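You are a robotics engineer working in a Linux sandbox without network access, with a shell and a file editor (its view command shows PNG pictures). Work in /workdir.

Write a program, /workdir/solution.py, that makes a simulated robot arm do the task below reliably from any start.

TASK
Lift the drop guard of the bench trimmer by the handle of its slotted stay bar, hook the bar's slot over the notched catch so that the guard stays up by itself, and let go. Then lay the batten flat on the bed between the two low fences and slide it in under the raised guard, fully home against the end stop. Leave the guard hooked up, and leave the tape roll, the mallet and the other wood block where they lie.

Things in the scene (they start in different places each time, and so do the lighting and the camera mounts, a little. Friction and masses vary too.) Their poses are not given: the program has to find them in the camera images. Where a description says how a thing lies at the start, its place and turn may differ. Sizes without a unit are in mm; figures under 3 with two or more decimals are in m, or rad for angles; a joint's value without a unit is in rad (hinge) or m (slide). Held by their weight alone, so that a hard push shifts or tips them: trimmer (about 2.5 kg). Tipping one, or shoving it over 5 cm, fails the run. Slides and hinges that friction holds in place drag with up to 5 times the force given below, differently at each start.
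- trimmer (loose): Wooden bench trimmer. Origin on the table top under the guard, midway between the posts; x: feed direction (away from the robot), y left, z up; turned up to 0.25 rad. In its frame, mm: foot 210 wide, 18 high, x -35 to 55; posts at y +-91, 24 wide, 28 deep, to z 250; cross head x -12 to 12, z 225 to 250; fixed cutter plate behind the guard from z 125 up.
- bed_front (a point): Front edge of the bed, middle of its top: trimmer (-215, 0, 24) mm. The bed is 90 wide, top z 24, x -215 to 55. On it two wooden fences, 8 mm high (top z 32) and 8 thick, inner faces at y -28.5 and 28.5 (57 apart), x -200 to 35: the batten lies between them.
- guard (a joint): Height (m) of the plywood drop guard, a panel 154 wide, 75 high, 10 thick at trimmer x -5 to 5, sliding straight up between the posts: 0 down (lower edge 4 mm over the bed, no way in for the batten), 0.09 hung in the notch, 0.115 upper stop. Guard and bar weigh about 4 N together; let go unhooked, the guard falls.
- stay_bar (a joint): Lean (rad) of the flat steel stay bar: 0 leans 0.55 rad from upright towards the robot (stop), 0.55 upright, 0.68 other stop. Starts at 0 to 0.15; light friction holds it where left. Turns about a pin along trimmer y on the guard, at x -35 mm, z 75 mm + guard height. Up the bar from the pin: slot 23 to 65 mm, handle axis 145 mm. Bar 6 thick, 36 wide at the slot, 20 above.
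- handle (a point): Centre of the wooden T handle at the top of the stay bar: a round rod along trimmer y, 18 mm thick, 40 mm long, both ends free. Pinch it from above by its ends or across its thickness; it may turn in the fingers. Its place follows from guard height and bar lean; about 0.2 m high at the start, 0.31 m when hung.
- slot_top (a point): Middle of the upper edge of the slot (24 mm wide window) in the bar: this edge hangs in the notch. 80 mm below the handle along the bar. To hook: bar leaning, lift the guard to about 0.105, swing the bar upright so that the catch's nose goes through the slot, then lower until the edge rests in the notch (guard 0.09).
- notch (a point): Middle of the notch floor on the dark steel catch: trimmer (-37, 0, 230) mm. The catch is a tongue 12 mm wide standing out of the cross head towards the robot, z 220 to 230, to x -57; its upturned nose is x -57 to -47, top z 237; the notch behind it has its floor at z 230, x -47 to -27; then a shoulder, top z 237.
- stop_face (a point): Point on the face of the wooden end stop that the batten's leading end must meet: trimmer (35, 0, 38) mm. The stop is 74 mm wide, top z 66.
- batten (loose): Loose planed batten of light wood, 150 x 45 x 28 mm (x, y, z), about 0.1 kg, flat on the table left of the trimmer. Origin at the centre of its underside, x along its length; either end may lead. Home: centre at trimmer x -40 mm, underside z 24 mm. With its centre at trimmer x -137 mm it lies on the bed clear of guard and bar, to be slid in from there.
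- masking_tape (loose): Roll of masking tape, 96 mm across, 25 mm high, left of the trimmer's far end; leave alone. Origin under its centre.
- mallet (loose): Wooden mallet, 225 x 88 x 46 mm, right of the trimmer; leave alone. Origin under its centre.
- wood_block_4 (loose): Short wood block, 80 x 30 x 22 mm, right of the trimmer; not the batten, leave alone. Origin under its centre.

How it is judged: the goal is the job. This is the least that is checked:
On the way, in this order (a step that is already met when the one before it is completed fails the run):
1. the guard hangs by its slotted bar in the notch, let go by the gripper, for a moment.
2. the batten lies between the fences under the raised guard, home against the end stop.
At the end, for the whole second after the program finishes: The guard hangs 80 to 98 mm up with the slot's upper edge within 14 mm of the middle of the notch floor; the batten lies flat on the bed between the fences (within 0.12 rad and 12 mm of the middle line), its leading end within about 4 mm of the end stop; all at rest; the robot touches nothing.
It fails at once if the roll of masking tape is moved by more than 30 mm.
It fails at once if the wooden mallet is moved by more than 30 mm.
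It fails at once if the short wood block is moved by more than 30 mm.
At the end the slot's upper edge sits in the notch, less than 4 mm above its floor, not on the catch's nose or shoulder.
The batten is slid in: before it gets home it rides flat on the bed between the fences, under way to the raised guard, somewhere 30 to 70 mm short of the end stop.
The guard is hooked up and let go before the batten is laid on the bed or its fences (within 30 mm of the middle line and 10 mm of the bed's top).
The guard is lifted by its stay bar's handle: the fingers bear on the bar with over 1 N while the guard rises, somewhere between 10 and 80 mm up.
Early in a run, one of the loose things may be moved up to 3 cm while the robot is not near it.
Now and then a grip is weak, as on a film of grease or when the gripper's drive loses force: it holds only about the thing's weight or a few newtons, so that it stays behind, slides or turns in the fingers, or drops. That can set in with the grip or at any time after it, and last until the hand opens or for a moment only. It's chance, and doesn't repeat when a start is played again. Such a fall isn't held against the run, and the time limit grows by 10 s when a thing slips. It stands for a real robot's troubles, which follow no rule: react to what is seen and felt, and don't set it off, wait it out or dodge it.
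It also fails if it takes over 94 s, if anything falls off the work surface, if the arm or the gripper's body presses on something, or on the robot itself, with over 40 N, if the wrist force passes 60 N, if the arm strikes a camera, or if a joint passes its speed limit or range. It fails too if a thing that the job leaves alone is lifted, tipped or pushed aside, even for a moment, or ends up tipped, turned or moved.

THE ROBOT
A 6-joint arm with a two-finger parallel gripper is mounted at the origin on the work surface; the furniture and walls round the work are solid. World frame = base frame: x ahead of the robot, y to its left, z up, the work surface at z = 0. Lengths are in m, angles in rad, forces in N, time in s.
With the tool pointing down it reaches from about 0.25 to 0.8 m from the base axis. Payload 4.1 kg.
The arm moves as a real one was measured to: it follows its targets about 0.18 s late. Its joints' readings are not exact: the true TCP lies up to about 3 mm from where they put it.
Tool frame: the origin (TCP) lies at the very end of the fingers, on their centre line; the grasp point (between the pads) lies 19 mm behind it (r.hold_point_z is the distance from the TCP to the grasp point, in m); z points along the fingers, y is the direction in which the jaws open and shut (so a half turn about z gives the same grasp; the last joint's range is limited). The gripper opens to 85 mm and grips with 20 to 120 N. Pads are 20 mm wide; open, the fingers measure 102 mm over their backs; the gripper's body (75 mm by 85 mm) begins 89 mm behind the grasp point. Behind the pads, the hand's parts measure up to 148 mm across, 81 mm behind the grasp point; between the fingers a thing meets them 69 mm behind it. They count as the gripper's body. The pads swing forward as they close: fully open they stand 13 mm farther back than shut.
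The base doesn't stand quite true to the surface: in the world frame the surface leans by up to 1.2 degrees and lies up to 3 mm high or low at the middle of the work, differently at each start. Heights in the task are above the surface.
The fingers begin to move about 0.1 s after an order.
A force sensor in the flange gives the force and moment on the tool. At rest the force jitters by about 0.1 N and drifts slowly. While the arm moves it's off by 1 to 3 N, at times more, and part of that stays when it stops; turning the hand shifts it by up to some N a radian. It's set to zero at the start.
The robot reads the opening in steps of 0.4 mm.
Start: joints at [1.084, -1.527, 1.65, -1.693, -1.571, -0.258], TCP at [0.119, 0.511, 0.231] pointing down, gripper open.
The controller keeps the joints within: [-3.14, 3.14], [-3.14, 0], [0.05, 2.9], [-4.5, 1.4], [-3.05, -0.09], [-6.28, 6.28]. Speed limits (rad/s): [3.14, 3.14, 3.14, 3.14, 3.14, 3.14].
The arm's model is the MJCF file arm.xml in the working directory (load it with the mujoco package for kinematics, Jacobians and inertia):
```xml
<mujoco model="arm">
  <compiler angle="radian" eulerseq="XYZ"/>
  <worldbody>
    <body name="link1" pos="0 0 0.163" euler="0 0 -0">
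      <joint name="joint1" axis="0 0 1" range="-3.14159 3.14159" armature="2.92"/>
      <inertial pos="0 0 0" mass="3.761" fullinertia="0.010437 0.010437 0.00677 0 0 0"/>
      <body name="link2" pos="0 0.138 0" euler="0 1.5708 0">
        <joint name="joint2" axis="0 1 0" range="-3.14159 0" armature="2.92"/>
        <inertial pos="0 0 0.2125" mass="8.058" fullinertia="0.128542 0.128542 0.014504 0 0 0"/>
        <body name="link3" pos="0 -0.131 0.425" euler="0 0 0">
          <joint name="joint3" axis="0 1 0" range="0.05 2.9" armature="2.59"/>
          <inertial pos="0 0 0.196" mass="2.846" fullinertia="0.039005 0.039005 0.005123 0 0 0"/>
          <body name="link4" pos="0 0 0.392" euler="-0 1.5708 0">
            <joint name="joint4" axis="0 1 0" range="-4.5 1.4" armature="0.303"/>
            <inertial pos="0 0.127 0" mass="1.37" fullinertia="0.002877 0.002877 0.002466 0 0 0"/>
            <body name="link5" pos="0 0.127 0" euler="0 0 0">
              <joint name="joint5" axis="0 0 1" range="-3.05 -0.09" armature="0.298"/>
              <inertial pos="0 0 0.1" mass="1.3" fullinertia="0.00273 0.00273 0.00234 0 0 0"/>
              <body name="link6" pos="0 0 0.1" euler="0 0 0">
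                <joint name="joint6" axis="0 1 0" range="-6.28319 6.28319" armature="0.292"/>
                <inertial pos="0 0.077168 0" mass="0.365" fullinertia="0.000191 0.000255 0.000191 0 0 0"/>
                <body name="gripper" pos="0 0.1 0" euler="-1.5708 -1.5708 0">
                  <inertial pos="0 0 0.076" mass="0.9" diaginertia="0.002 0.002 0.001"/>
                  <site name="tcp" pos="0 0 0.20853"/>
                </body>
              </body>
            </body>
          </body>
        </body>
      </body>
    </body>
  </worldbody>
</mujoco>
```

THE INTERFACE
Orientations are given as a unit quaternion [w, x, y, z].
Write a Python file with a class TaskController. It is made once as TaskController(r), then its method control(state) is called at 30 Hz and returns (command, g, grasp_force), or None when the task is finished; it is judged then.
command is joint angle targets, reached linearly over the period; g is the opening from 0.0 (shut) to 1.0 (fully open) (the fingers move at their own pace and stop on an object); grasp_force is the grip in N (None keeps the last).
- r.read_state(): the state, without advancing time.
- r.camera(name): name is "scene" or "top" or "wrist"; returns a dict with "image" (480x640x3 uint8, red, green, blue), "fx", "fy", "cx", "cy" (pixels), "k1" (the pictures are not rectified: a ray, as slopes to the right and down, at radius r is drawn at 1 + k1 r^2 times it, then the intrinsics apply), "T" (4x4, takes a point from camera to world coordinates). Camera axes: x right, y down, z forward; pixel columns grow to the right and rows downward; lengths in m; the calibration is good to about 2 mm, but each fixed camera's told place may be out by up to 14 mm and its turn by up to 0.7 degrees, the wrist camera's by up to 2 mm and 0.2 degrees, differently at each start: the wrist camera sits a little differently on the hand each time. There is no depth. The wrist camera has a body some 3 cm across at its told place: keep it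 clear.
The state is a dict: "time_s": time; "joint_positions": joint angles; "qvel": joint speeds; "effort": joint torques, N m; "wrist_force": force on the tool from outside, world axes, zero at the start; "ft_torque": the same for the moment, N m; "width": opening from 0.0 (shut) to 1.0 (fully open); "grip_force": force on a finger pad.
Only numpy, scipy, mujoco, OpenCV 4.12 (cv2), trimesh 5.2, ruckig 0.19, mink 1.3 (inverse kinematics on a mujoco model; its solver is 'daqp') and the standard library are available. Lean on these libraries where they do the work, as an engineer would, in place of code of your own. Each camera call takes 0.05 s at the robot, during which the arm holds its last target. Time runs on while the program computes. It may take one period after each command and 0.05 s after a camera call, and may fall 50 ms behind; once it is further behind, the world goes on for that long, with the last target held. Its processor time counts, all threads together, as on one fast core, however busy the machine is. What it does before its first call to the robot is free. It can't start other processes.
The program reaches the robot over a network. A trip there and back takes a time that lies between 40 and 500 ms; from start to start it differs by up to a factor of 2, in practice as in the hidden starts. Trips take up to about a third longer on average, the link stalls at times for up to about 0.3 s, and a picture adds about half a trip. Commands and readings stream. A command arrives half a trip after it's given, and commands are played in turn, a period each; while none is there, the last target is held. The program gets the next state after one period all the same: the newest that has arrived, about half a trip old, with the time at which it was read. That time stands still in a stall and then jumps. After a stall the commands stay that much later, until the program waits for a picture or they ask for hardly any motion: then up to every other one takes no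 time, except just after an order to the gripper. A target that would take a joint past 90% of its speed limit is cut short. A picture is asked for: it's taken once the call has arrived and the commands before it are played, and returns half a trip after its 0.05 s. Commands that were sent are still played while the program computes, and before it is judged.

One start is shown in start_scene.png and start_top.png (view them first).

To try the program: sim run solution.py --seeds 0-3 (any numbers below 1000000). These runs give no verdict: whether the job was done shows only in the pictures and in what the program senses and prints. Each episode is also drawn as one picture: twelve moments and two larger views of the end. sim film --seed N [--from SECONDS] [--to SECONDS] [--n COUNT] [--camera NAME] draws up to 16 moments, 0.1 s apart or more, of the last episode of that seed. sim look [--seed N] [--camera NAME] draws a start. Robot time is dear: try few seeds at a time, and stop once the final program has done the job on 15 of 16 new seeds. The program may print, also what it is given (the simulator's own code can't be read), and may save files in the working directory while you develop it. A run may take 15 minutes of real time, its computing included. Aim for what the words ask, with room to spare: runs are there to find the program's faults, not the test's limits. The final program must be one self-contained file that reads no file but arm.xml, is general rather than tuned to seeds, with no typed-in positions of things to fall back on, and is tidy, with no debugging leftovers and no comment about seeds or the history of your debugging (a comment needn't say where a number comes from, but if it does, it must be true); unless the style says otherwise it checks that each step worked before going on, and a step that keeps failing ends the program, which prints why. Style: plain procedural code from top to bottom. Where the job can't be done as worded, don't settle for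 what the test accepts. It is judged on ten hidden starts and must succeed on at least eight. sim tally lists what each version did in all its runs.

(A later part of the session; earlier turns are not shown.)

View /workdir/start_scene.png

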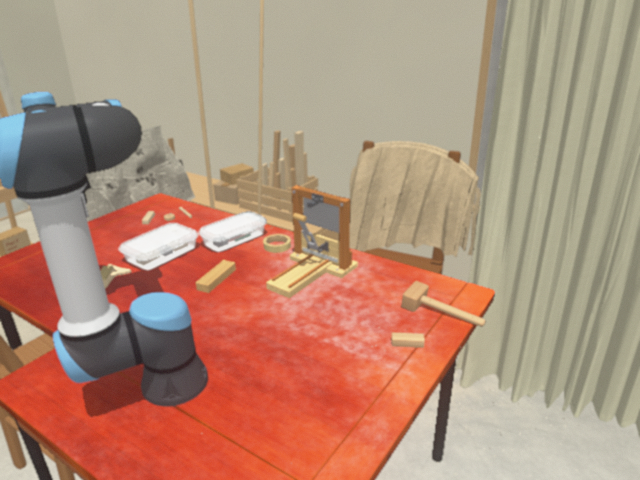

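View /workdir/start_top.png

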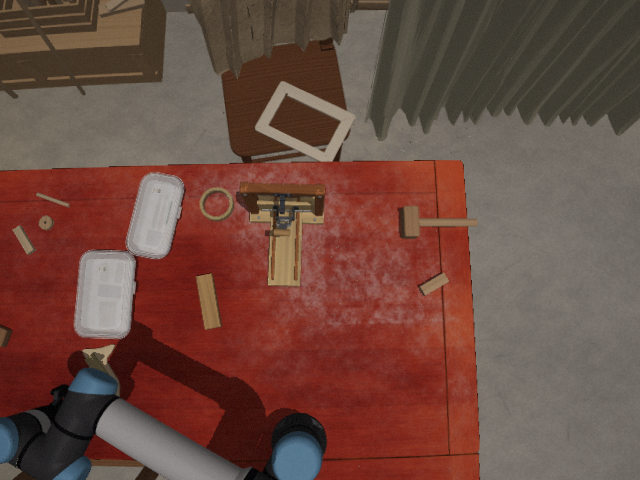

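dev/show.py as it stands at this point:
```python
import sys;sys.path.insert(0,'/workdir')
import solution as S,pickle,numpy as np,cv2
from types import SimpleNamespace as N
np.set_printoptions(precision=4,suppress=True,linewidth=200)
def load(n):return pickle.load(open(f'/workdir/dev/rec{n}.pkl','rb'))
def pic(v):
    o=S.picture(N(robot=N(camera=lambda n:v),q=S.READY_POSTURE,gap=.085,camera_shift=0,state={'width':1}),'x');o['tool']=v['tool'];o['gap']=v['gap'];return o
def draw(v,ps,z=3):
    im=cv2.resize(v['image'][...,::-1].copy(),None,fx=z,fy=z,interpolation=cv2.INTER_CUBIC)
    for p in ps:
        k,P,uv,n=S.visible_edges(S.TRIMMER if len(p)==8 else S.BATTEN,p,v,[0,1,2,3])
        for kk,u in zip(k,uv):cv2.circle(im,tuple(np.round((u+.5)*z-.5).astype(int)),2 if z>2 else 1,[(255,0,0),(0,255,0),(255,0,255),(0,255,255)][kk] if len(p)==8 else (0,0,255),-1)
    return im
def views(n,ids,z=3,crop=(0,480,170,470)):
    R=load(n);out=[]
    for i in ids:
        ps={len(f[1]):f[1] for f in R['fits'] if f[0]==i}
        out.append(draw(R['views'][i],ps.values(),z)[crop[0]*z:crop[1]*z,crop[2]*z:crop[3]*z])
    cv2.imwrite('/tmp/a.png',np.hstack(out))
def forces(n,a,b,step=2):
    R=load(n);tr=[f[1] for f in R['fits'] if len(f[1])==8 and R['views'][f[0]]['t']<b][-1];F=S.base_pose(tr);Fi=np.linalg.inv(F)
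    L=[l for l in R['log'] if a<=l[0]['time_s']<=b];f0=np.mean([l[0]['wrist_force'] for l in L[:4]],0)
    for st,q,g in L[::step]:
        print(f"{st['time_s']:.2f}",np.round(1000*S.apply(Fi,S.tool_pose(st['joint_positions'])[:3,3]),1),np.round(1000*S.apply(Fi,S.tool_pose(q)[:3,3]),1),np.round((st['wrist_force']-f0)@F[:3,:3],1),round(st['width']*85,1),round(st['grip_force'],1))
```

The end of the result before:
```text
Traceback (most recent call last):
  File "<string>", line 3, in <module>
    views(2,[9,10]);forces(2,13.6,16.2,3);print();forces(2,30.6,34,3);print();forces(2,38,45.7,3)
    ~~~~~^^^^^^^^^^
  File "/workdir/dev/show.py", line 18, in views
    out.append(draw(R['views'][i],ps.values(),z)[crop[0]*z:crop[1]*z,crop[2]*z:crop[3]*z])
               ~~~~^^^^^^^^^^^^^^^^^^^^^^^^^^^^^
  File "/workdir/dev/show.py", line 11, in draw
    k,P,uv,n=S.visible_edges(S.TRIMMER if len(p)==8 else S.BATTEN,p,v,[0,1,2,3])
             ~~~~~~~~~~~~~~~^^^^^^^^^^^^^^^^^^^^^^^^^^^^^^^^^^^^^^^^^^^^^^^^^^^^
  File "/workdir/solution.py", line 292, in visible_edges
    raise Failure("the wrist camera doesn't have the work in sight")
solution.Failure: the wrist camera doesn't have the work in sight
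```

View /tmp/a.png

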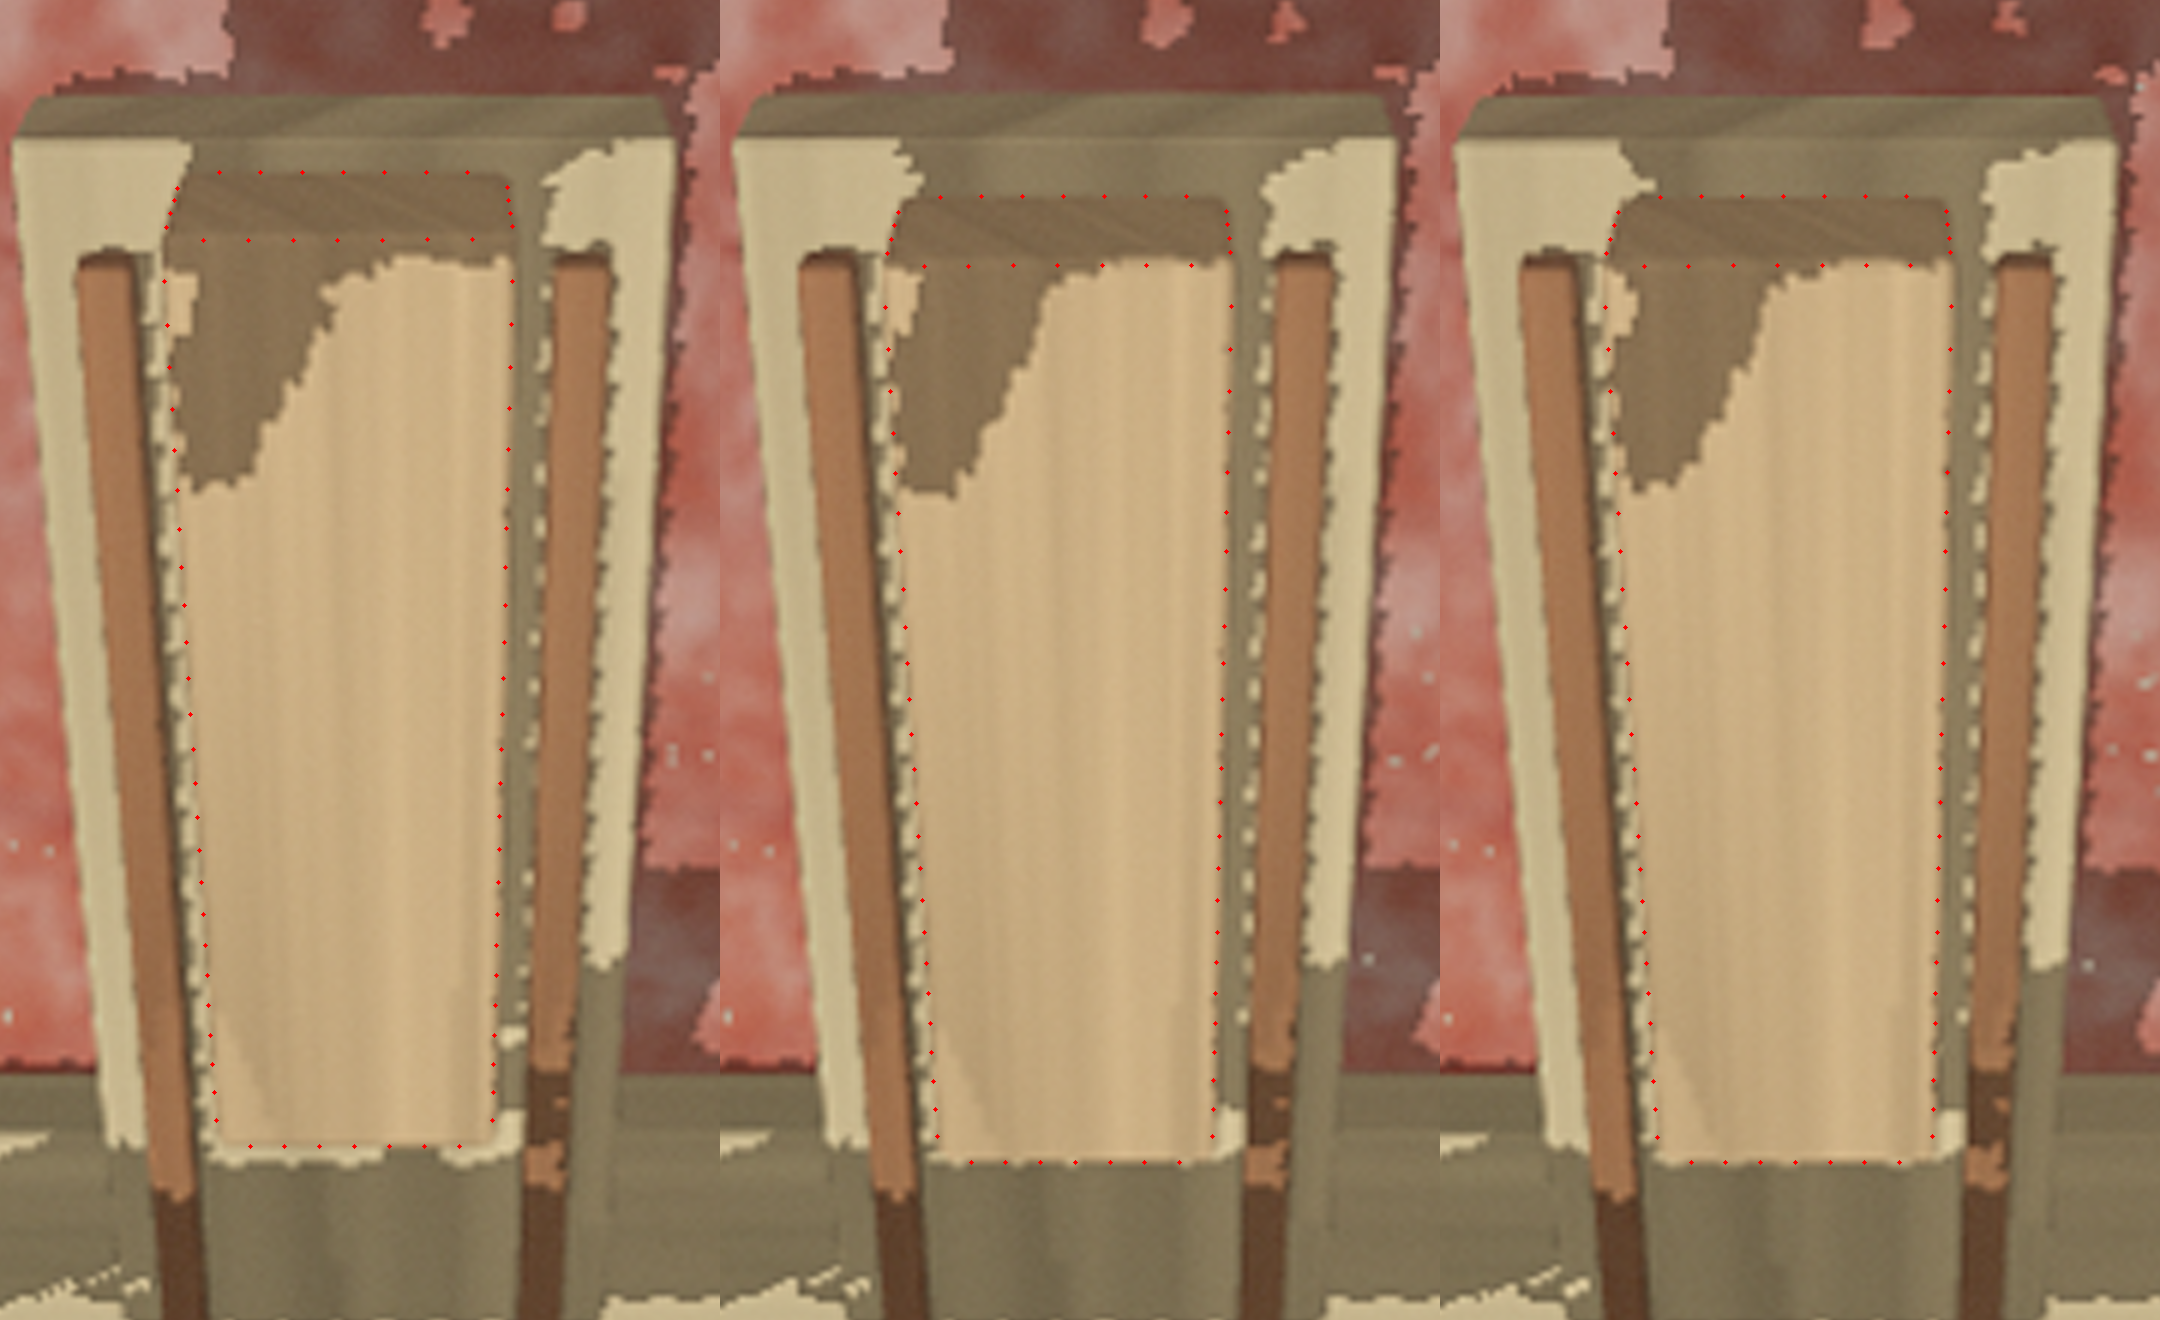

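```bash
cd /workdir/dev; python - <<'E'
s=open('show.py').read()
s=s.replace("        out.append(draw(R","        if 6 in ps and 8 in ps and ps[6][0]<0.1: ps[6]=S.placed_on(ps[8],ps[6][:3],ps[6][3])\n        out.append(draw(R")
open('show.py','w').write(s)
E
python -c "
from show import *
forces(2,13.6,16.2,3);print();forces(2,30.6,34,3);print();forces(2,40.5,45.7,3);print();forces(3,35.5,38.5,3);print();forces(3,46,50,3)"
```

```text
13.62 [-38.8  -0.1 309.4] [-38.6  -0.5 310. ] [0. 0. 0.] 38.8 23.1
13.86 [-38.8  -0.1 309.4] [-38.6  -0.5 309.9] [ 0.1 -0.1 -0.1] 38.8 23.0
13.96 [-38.8  -0.1 309.4] [-38.6  -0.5 309.3] [ 0.1  0.3 -0. ] 38.8 23.0
14.05 [-38.8  -0.1 309.4] [-38.6  -0.5 307.9] [0.1 0.2 0.6] 38.8 23.1
14.16 [-38.7  -0.1 309.1] [-38.6  -0.5 306.4] [0.3 0.2 1.1] 38.8 23.1
14.27 [-38.7  -0.1 308.1] [-38.6  -0.5 304.9] [-0.1  0.4  0.7] 38.8 23.1
14.36 [-38.7  -0.1 306.9] [-38.6  -0.5 303.4] [0.1 0.2 1. ] 38.8 23.1
14.47 [-38.8  -0.1 305.4] [-38.6  -0.5 301.9] [-0.1  0.3  0.9] 38.8 23.1
14.57 [-38.8  -0.1 303.9] [-38.6  -0.5 300.4] [-0.   0.6  1.1] 38.8 23.1
14.66 [-38.8  -0.1 302.5] [-38.6  -0.5 298.9] [0.4 0.9 1.3] 38.8 23.1
14.76 [-38.8  -0.1 301. ] [-38.6  -0.5 297.4] [0.1 0.4 0.8] 38.8 23.1
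14.86 [-38.8  -0.1 299.6] [-38.6  -0.5 295.9] [-0.2  0.4  0.9] 38.8 23.1
14.96 [-38.8  -0.1 298. ] [-38.6  -0.5 294.4] [-0.2  0.1  0.9] 38.8 23.1
15.06 [-38.8  -0.1 296.5] [-38.6  -0.5 292.9] [-0.3  0.4  1.1] 38.8 23.1
15.15 [-38.8  -0.1 295.2] [-38.6  -0.5 291.5] [-0.5  0.4  1.3] 38.8 23.1
15.26 [-38.8  -0.1 293.5] [-38.6  -0.5 290.6] [-0.4  0.3  0.9] 38.8 23.1
15.36 [-38.8  -0.1 292.1] [-38.6  -0.5 290.5] [-0.2  0.6  1.2] 38.8 23.1
15.46 [-38.8  -0.1 290.9] [-38.6  -0.5 290.5] [0.1 0.4 1.2] 38.8 23.1
15.56 [-38.8  -0.1 290.3] [-38.6  -0.5 290.5] [-0.3  0.3  1.3] 38.8 23.1
15.67 [-38.8  -0.1 290.1] [-38.6  -0.5 290.5] [0.1 0.6 1.4] 38.8 23.1
15.76 [-38.8  -0.1 290. ] [-38.6  -0.5 290.5] [-0.1  0.5  1.4] 38.8 23.1
15.87 [-38.6  -0.5 290.4] [-38.6  -0.5 290.5] [-0.5 -3.   5.6] 53.2 0.0
15.97 [-38.6  -0.5 290.5] [-38.6  -0.5 290.6] [-0.1 -3.3  5.3] 63.9 0.0
16.06 [-38.6  -0.5 290.5] [-38.7  -0.5 293.2] [-0.3 -3.1  5.6] 63.9 0.0
16.16 [-38.6  -0.5 290.6] [-38.9  -0.5 300.8] [-0.4 -3.2  5.2] 63.9 0.0

30.61 [-137.3   -0.    51.9] [-137.    0.   52.] [ 0.3  0.1 -0. ] 43.3 23.9
30.63 [-137.2    0.    51.9] [-137.    0.   52.] [-0.1 -0.   0. ] 43.3 23.9
30.63 [-137.2    0.    51.9] [-137.    0.   52.] [-0.1 -0.   0. ] 43.3 23.9
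30.91 [-137.1    0.    51.9] [-137.     0.    51.6] [ 0.3 -0.1 -0. ] 43.3 23.9
31.01 [-137.1    0.    51.9] [-137.     0.    50.8] [0.2 0.2 0.1] 43.3 23.9
31.11 [-137.1    0.    51.9] [-137.     0.    49.9] [ 0.4 -0.1  0.1] 43.3 23.9
31.21 [-137.1    0.    51.6] [-137.    0.   49.] [ 0.3 -0.2  0.2] 43.3 23.9
31.31 [-137.1    0.    50.9] [-137.     0.    48.1] [0.5 0.  0.3] 43.3 23.9
31.42 [-137.1    0.    50.1] [-137.     0.    47.2] [0.4 0.2 0.3] 43.3 23.9
31.51 [-137.1    0.    49.3] [-137.     0.    46.3] [0.7 0.3 0.1] 43.3 23.9
31.61 [-137.1   -0.    48.4] [-137.     0.    45.4] [ 0.6  0.3 -0.2] 43.3 23.9
31.72 [-137.1    0.    47.4] [-137.     0.    44.5] [0.5 0.4 0.3] 43.3 23.9
31.81 [-137.1   -0.    46.6] [-137.     0.    43.6] [0.7 0.3 0.4] 43.3 23.9
31.91 [-137.1    0.    45.7] [-137.     0.    42.7] [0.3 0.6 0.1] 43.3 23.9
32.01 [-137.1    0.    44.8] [-137.     0.    41.8] [0.2 0.5 0.2] 43.3 23.9
32.11 [-137.1    0.    43.9] [-137.     0.    40.9] [ 0.6  0.  -0.1] 43.3 23.9
32.20 [-137.1    0.    43.1] [-137.    0.   40.] [0.3 0.4 0.1] 43.3 23.9
32.31 [-137.1    0.    42.1] [-137.     0.    39.1] [0.7 0.5 0.3] 43.3 23.9
32.41 [-137.1    0.    41.2] [-137.     0.    38.3] [ 0.4 -0.1  0.2] 43.3 23.9
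32.48 [-137.1    0.    40.6] [-137.    0.   38.] [0.1 0.1 0.4] 43.3 23.9
32.62 [-137.1    0.    39.3] [-137.    0.   38.] [ 0.2 -0.3  0.4] 43.3 23.9
32.71 [-137.1    0.    38.6] [-137.    0.   38.] [0.2 0.  0.4] 43.3 23.9
32.80 [-137.    -0.    38.3] [-137.    0.   38.] [-1.   0.2  4.2] 43.3 24.2
32.91 [-137.    -0.    38.2] [-137.    -0.    38.2] [-1.5  0.2  5.4] 43.3 24.3
33.01 [-136.9   -0.    38.2] [-137.    -0.    38.3] [-1.4 -0.   5.4] 43.3 24.4
33.11 [-137.    -0.    38.3] [-137.    -0.    38.3] [-0.9  0.3  4.3] 43.3 24.2
33.22 [-137.    -0.    38.3] [-137.    -0.    38.3] [-0.2  0.2  2.6] 43.3 24.1
33.31 [-137.    -0.    38.3] [-137.    -0.    38.3] [0.1 0.  2.3] 43.3 24.1
33.41 [-137.    -0.    38.3] [-137.    -0.    38.3] [0.1 0.2 2.1] 43.3 24.1
33.52 [-137.    -0.    38.3] [-137.    -0.    38.3] [0.3 0.2 2.2] 43.3 24.0
33.61 [-137.    -0.    38.3] [-137.    -0.    38.3] [0.3 0.1 1.4] 45.6 0.0
33.72 [-137.    -0.    38.3] [-137.    -0.    38.3] [0.2 0.2 1.6] 61.6 0.0
33.82 [-137.    -0.    38.3] [-137.    -0.    39.7] [0.3 0.  1.3] 65.0 0.0
33.91 [-137.    -0.    38.3] [-137.    -0.    45.5] [ 0.3 -0.2  1.5] 65.0 0.0

40.50 [-196.4    0.9   36. ] [-186.     0.7   36. ] [-0.3  0.1 -0.2] 12.2 0.3
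40.59 [-192.9    0.8   36. ] [-182.     0.7   36. ] [ 0.4  0.1 -0.2] 12.2 0.3
40.69 [-189.     0.8   36. ] [-178.     0.6   36. ] [0.1 0.4 0.2] 12.2 0.3
40.79 [-185.1    0.7   36. ] [-174.     0.6   36. ] [0.4 0.5 0.4] 12.2 0.3
40.90 [-180.8    0.7   36. ] [-170.     0.5   36. ] [0.6 0.4 0.1] 12.2 0.3
40.98 [-177.4    0.6   36. ] [-166.     0.5   36. ] [0.7 0.3 0.3] 12.2 0.3
41.10 [-172.8    0.6   36. ] [-162.     0.4   36. ] [ 0.1 -0.4  0.3] 12.2 0.3
41.20 [-168.8    0.5   36. ] [-158.     0.4   36. ] [ 0.2 -0.1  0.6] 12.2 0.3
41.29 [-165.1    0.5   36. ] [-154.     0.3   36. ] [ 0.4 -0.2  0.1] 12.2 0.3
41.39 [-161.1    0.4   36. ] [-150.     0.3   36. ] [ 0.2 -0.1  0. ] 12.2 0.3
41.49 [-157.1    0.4   36. ] [-146.     0.2   36. ] [ 0.4 -0.  -0. ] 12.2 0.3
41.59 [-153.1    0.3   36. ] [-142.     0.2   36. ] [ 0.7  0.  -0.2] 12.2 0.3
41.68 [-149.4    0.3   36. ] [-138.     0.1   36. ] [0.3 0.  0.5] 12.2 0.3
41.79 [-145.1    0.2   36. ] [-134.     0.1   36. ] [ 0.3  0.1 -0.3] 12.2 0.3
41.89 [-141.1    0.2   36. ] [-130.6    0.    36. ] [-0.1 -0.1  0.2] 12.2 0.3
41.99 [-137.1    0.1   36. ] [-129.1    0.    36. ] [0.1 0.4 0.7] 12.2 0.3
42.09 [-133.4    0.1   36.1] [-129.    0.   36.] [0.3 0.2 0.5] 12.2 0.3
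42.19 [-130.8    0.    36. ] [-129.    0.   36.] [0.7 0.1 0.1] 12.2 0.3
42.29 [-129.6    0.    36. ] [-129.    0.   36.] [ 0.4 -0.2  0.8] 12.2 0.3
42.39 [-129.2    0.    36. ] [-129.    0.   36.] [ 0.5 -0.2  0.7] 12.2 0.3
42.49 [-129.1    0.    36. ] [-129.    0.   36.] [0.6 0.  0.7] 12.2 0.3
42.59 [-129.1    0.    36. ] [-129.    0.   36.] [ 0.6 -0.1  0.9] 12.2 0.3
42.70 [-129.    0.   36.] [-128.9    0.    36. ] [ 0.5 -0.4  0.6] 12.2 0.3
42.79 [-129.    0.   36.] [-128.7    0.    36. ] [ 0.6 -0.1  0.9] 12.2 0.3
42.89 [-129.    0.   36.] [-128.4    0.    36. ] [ 0.7 -0.   0.8] 12.2 0.3
42.99 [-128.8    0.    36. ] [-128.2    0.    36. ] [ 0.5 -0.2  0.8] 12.2 0.3
43.09 [-128.6    0.    36. ] [-127.9    0.    36. ] [ 0.5 -0.3  0.8] 12.2 0.3
43.18 [-128.4    0.    36. ] [-127.7    0.    36. ] [ 0.5 -0.3  0.7] 12.2 0.3
43.29 [-128.1    0.    36. ] [-127.4    0.    36. ] [ 0.3 -0.5  0.5] 12.2 0.3
43.40 [-127.8    0.    36. ] [-127.2    0.    36. ] [ 0.5 -0.2  0.6] 12.2 0.3
43.50 [-127.6    0.    36. ] [-126.9    0.    36. ] [0.5 0.  0.6] 12.2 0.3
43.60 [-127.3    0.    36. ] [-126.7    0.    36. ] [0.6 0.  0.7] 12.2 0.3
43.69 [-127.2    0.    36. ] [-126.4    0.    36. ] [-1.8  0.2  2.2] 12.2 1.4
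43.79 [-127.1    0.    36. ] [-126.6    0.    36. ] [-4.  -0.2  4.3] 12.2 2.7
43.80 [-127.1    0.    35.9] [-127.1    0.    36. ] [-4.4 -0.   4.3] 12.2 2.8
44.00 [-126.9    0.    35.9] [-127.1    0.    36. ] [-7.8 -0.6  6.8] 12.2 4.5
44.09 [-126.9    0.    35.9] [-127.1    0.    36. ] [-7.4 -0.5  6.9] 12.2 4.4
44.19 [-127.     0.    35.9] [-127.1    0.    36. ] [-5.2 -0.4  5.1] 12.2 3.2
44.29 [-127.1    0.    36. ] [-127.1    0.    36. ] [-2.5 -0.4  2.9] 12.2 1.9
44.39 [-127.2    0.    36. ] [-127.5    0.    36. ] [-1.7 -0.   2.4] 12.2 1.5
44.49 [-127.2    0.    36. ] [-130.1    0.    36. ] [-1.2 -0.1  2.2] 12.2 1.3
44.60 [-127.5   -0.    36. ] [-134.8    0.    36. ] [ 1.4  0.3 -0.3] 12.2 0.0
44.69 [-129.2   -0.    35.9] [-139.5    0.    36. ] [ 1.4  0.2 -0.4] 12.2 0.0
44.79 [-132.6    0.    36. ] [-141.8    0.    36. ] [ 1.5  0.4 -0.1] 12.2 0.0
44.89 [-136.7    0.    36. ] [-142.1    0.    36. ] [0.6 0.  0. ] 12.2 0.0
44.98 [-139.6    0.    36. ] [-142.2    0.    36.6] [ 1.2 -0.6 -0.8] 12.2 0.0
45.09 [-141.3    0.    36. ] [-143.     0.    40.6] [ 1.3  0.2 -0.2] 12.2 0.0
45.18 [-141.9    0.    36.3] [-144.9    0.    49.6] [ 1.4 -0.  -0.6] 12.2 0.0
45.29 [-142.7    0.    38.7] [-147.3    0.    61.8] [ 1.1  0.6 -1. ] 12.2 0.0
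45.39 [-144.    -0.    44.8] [-149.7    0.    73.6] [ 1.1  0.4 -1.4] 12.2 0.0
45.49 [-145.9    0.    54.4] [-151.3    0.    81.6] [ 0.8 -0.3 -1.5] 12.2 0.0
45.49 [-145.9    0.    54.4] [-152.     0.    84.7] [ 0.8 -0.3 -1.5] 12.2 0.0
45.69 [-149.5    0.    74.3] [-152.    0.   85.] [ 1.2 -0.6 -0.4] 12.2 0.0

35.51 [-137.     0.    45.8] [-137.     0.    43.3] [-0.  -0.   0.1] 43.3 23.9
35.61 [-137.     0.    44.9] [-137.     0.    42.4] [ 0. -0. -0.] 43.3 23.9
35.69 [-137.     0.    44.2] [-137.     0.    41.5] [0.2 0.2 0.1] 43.3 23.9
35.80 [-137.     0.    43.2] [-137.     0.    40.6] [0.  0.5 0.2] 43.3 23.9
35.89 [-137.     0.    42.4] [-137.     0.    39.7] [-0.2  0.4  0.3] 43.3 23.9
36.01 [-137.     0.    41.3] [-137.     0.    38.8] [-0.3  0.3  0. ] 43.3 23.9
36.11 [-137.     0.    40.4] [-137.     0.    38.1] [-0.1  0.  -0.1] 43.3 23.9
36.21 [-137.     0.    39.5] [-137.    0.   38.] [ 0.1  0.1 -0.2] 43.3 23.9
36.30 [-137.     0.    38.8] [-137.    0.   38.] [-0.2  0.5  0.1] 43.3 23.9
36.41 [-137.1    0.1   38.2] [-137.    0.   38.] [0.1 0.2 0. ] 43.3 23.9
36.51 [-137.1    0.    38. ] [-137.     0.    37.9] [-0.   0.1 -0. ] 43.3 23.9
36.61 [-137.    0.   38.] [-137.     0.    37.7] [-0.2  0.3 -0. ] 43.3 23.9
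36.69 [-137.     0.    37.9] [-137.     0.    37.4] [ 0.1 -0.   0.1] 43.3 23.9
36.80 [-137.     0.    37.8] [-137.     0.    37.1] [-0.1  0.1 -0.1] 43.3 23.9
36.89 [-137.     0.    37.6] [-137.     0.    36.8] [-0.2  0.1 -0. ] 43.3 23.9
37.01 [-137.     0.    37.3] [-137.     0.    36.5] [-0.  -0.1  0.2] 43.3 23.9
37.11 [-137.    0.   37.] [-137.     0.    36.2] [-0.   0.2  0.5] 43.3 23.9
37.21 [-137.     0.    36.8] [-137.     0.    35.9] [-0.1  0.1  1.1] 43.3 24.0
37.31 [-137.    -0.    36.5] [-137.     0.    35.6] [-0.4  0.4  1.9] 43.3 24.1
37.39 [-137.    -0.1   36.3] [-137.     0.    35.3] [-0.8  0.8  2.9] 43.3 24.2
37.50 [-136.9   -0.1   36.2] [-137.    -0.    35.9] [-1.9  1.8  7.3] 43.3 24.6
37.60 [-136.8   -0.2   36.1] [-137.    -0.1   36.3] [-2.8  2.7 10.7] 43.3 24.9
37.70 [-136.8   -0.2   36.2] [-137.    -0.1   36.3] [-2.1  1.8  7.9] 43.3 24.6
37.81 [-136.8   -0.2   36.3] [-137.    -0.1   36.3] [0.3 0.1 3. ] 43.3 24.2
37.90 [-136.8   -0.2   36.4] [-137.    -0.1   36.3] [0.6 0.  1.9] 43.3 24.1
37.99 [-136.8   -0.2   36.4] [-137.    -0.1   36.3] [ 1.1 -0.2  1.7] 43.3 24.1
38.10 [-136.8   -0.2   36.4] [-137.    -0.1   36.3] [ 1.  -0.1  1.7] 43.3 24.1
38.20 [-136.8   -0.2   36.4] [-137.    -0.1   36.3] [ 1.1 -0.1  1.6] 43.3 24.1
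38.31 [-137.    -0.1   36.3] [-137.    -0.1   36.3] [ 0.7 -0.1  0.8] 57.8 0.0
38.40 [-137.    -0.1   36.3] [-137.    -0.1   36.9] [ 0.6 -0.1  0.6] 65.0 0.0
38.50 [-137.    -0.1   36.2] [-137.    -0.1   40.9] [ 0.5 -0.1  0.6] 65.0 0.0

46.02 [-156.5    0.    36. ] [-144.6    0.    36. ] [-0.3 -0.2 -0.2] 12.2 0.2
46.12 [-152.8   -0.    36. ] [-140.6    0.    36. ] [0.6 0.  0. ] 12.2 0.2
46.18 [-150.1    0.    36. ] [-136.6    0.    36. ] [-0.1 -0.6 -0.2] 12.2 0.2
46.33 [-144.5   -0.    36. ] [-132.7    0.    36. ] [-0.1  0.2  0.5] 12.2 0.2
46.41 [-142.2    0.    36. ] [-129.8    0.    36. ] [-0.2  0.2  0.2] 12.2 0.2
46.52 [-138.8   -0.    36. ] [-129.    0.   36.] [-0.4 -0.3  0.6] 12.2 0.2
46.62 [-135.3   -0.    36. ] [-129.    0.   36.] [-0.2 -0.7  0.3] 12.2 0.2
46.72 [-132.3   -0.    36. ] [-129.    0.   36.] [ 0.4 -0.4 -0.1] 12.2 0.2
46.83 [-130.2   -0.    36. ] [-129.    0.   36.] [ 0.5 -0.1  0.3] 12.2 0.2
46.92 [-129.4   -0.    36. ] [-129.    0.   36.] [0.2 0.  0.5] 12.2 0.2
47.02 [-129.2    0.    36. ] [-129.    0.   36.] [ 0.1 -0.3  0.6] 12.2 0.2
47.12 [-129.1   -0.    36. ] [-129.    0.   36.] [ 0.1 -0.2  0.4] 12.2 0.2
47.23 [-129.1    0.    36. ] [-129.    0.   36.] [-0.  -0.2  0.5] 12.2 0.2
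47.31 [-129.1   -0.    36. ] [-128.7    0.    36. ] [ 0.2 -0.3  0.2] 12.2 0.2
47.42 [-129.   -0.   36.] [-128.5    0.    36. ] [ 0.  -0.2  0.4] 12.2 0.2
47.52 [-128.9   -0.    36. ] [-128.2    0.    36. ] [ 0.2 -0.2  0.5] 12.2 0.2
47.62 [-128.7   -0.    36. ] [-128.    0.   36.] [ 0.1 -0.3  0.5] 12.2 0.2
47.72 [-128.5   -0.    36. ] [-127.7    0.    36. ] [ 0.4 -0.4  0.5] 12.2 0.2
47.81 [-128.3   -0.    36. ] [-127.5    0.    36. ] [ 0.3 -0.3  0.6] 12.2 0.2
47.92 [-128.   -0.   36.] [-127.2    0.    36. ] [ 0.4 -0.3  0.6] 12.2 0.2
48.02 [-127.7   -0.    36. ] [-127.    0.   36.] [ 0.4 -0.2  0.7] 12.2 0.2
48.12 [-127.5   -0.    36. ] [-126.7    0.    36. ] [ 0.4 -0.3  0.6] 12.2 0.2
48.22 [-127.3   -0.    36. ] [-126.5    0.    36. ] [ 0.8 -0.4  0.6] 12.2 0.2
48.31 [-127.1   -0.    36. ] [-126.2    0.    36. ] [ 0.3 -0.1  0.6] 12.2 0.2
48.42 [-126.8   -0.    36. ] [-126.    0.   36.] [ 0.4 -0.3  0.6] 12.2 0.2
48.52 [-126.5   -0.    36. ] [-125.7    0.    36. ] [ 0.7 -0.1  0.8] 12.2 0.2
48.62 [-126.3   -0.    36. ] [-125.5    0.    36. ] [-0.1 -0.3  0.5] 12.2 0.4
48.73 [-126.1   -0.    36. ] [-125.2    0.    36. ] [-1.9  0.2  1.8] 12.2 1.4
48.81 [-126.    -0.    35.9] [-125.3   -0.    36. ] [-3.9  0.3  3.1] 12.2 2.3
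48.91 [-125.9   -0.1   35.9] [-125.9   -0.    35.9] [-5.9  0.9  4.6] 12.2 3.4
49.02 [-125.9   -0.1   35.9] [-126.    -0.    35.9] [-7.8  1.1  6.1] 12.2 4.3
49.12 [-126.    -0.1   35.9] [-126.    -0.    35.9] [-5.7  0.7  4.7] 12.2 3.2
49.23 [-126.1   -0.1   35.9] [-126.    -0.    35.9] [-3.2  0.2  3.2] 12.2 2.0
49.33 [-126.2   -0.1   35.9] [-126.    -0.    35.9] [-2.3  0.   2.6] 12.2 1.6
49.42 [-126.2   -0.1   35.9] [-126.2   -0.    35.9] [-1.9 -0.2  2.6] 12.2 1.4
49.52 [-126.2   -0.1   35.9] [-127.8   -0.    35.9] [-1.8 -0.1  2.3] 12.2 1.3
49.62 [-126.2   -0.1   35.9] [-132.1   -0.    35.9] [-1.4 -0.1  2.1] 12.2 1.0
49.73 [-126.8   -0.1   35.9] [-137.    -0.    35.9] [ 1.  -0.8  0.4] 12.2 0.0
49.82 [-128.8    0.    35.9] [-140.3   -0.    35.9] [ 0.9 -0.3  0.7] 12.2 0.0
49.91 [-132.2   -0.    35.9] [-141.    -0.    35.9] [ 0.7 -0.3  0.7] 12.2 0.0
```

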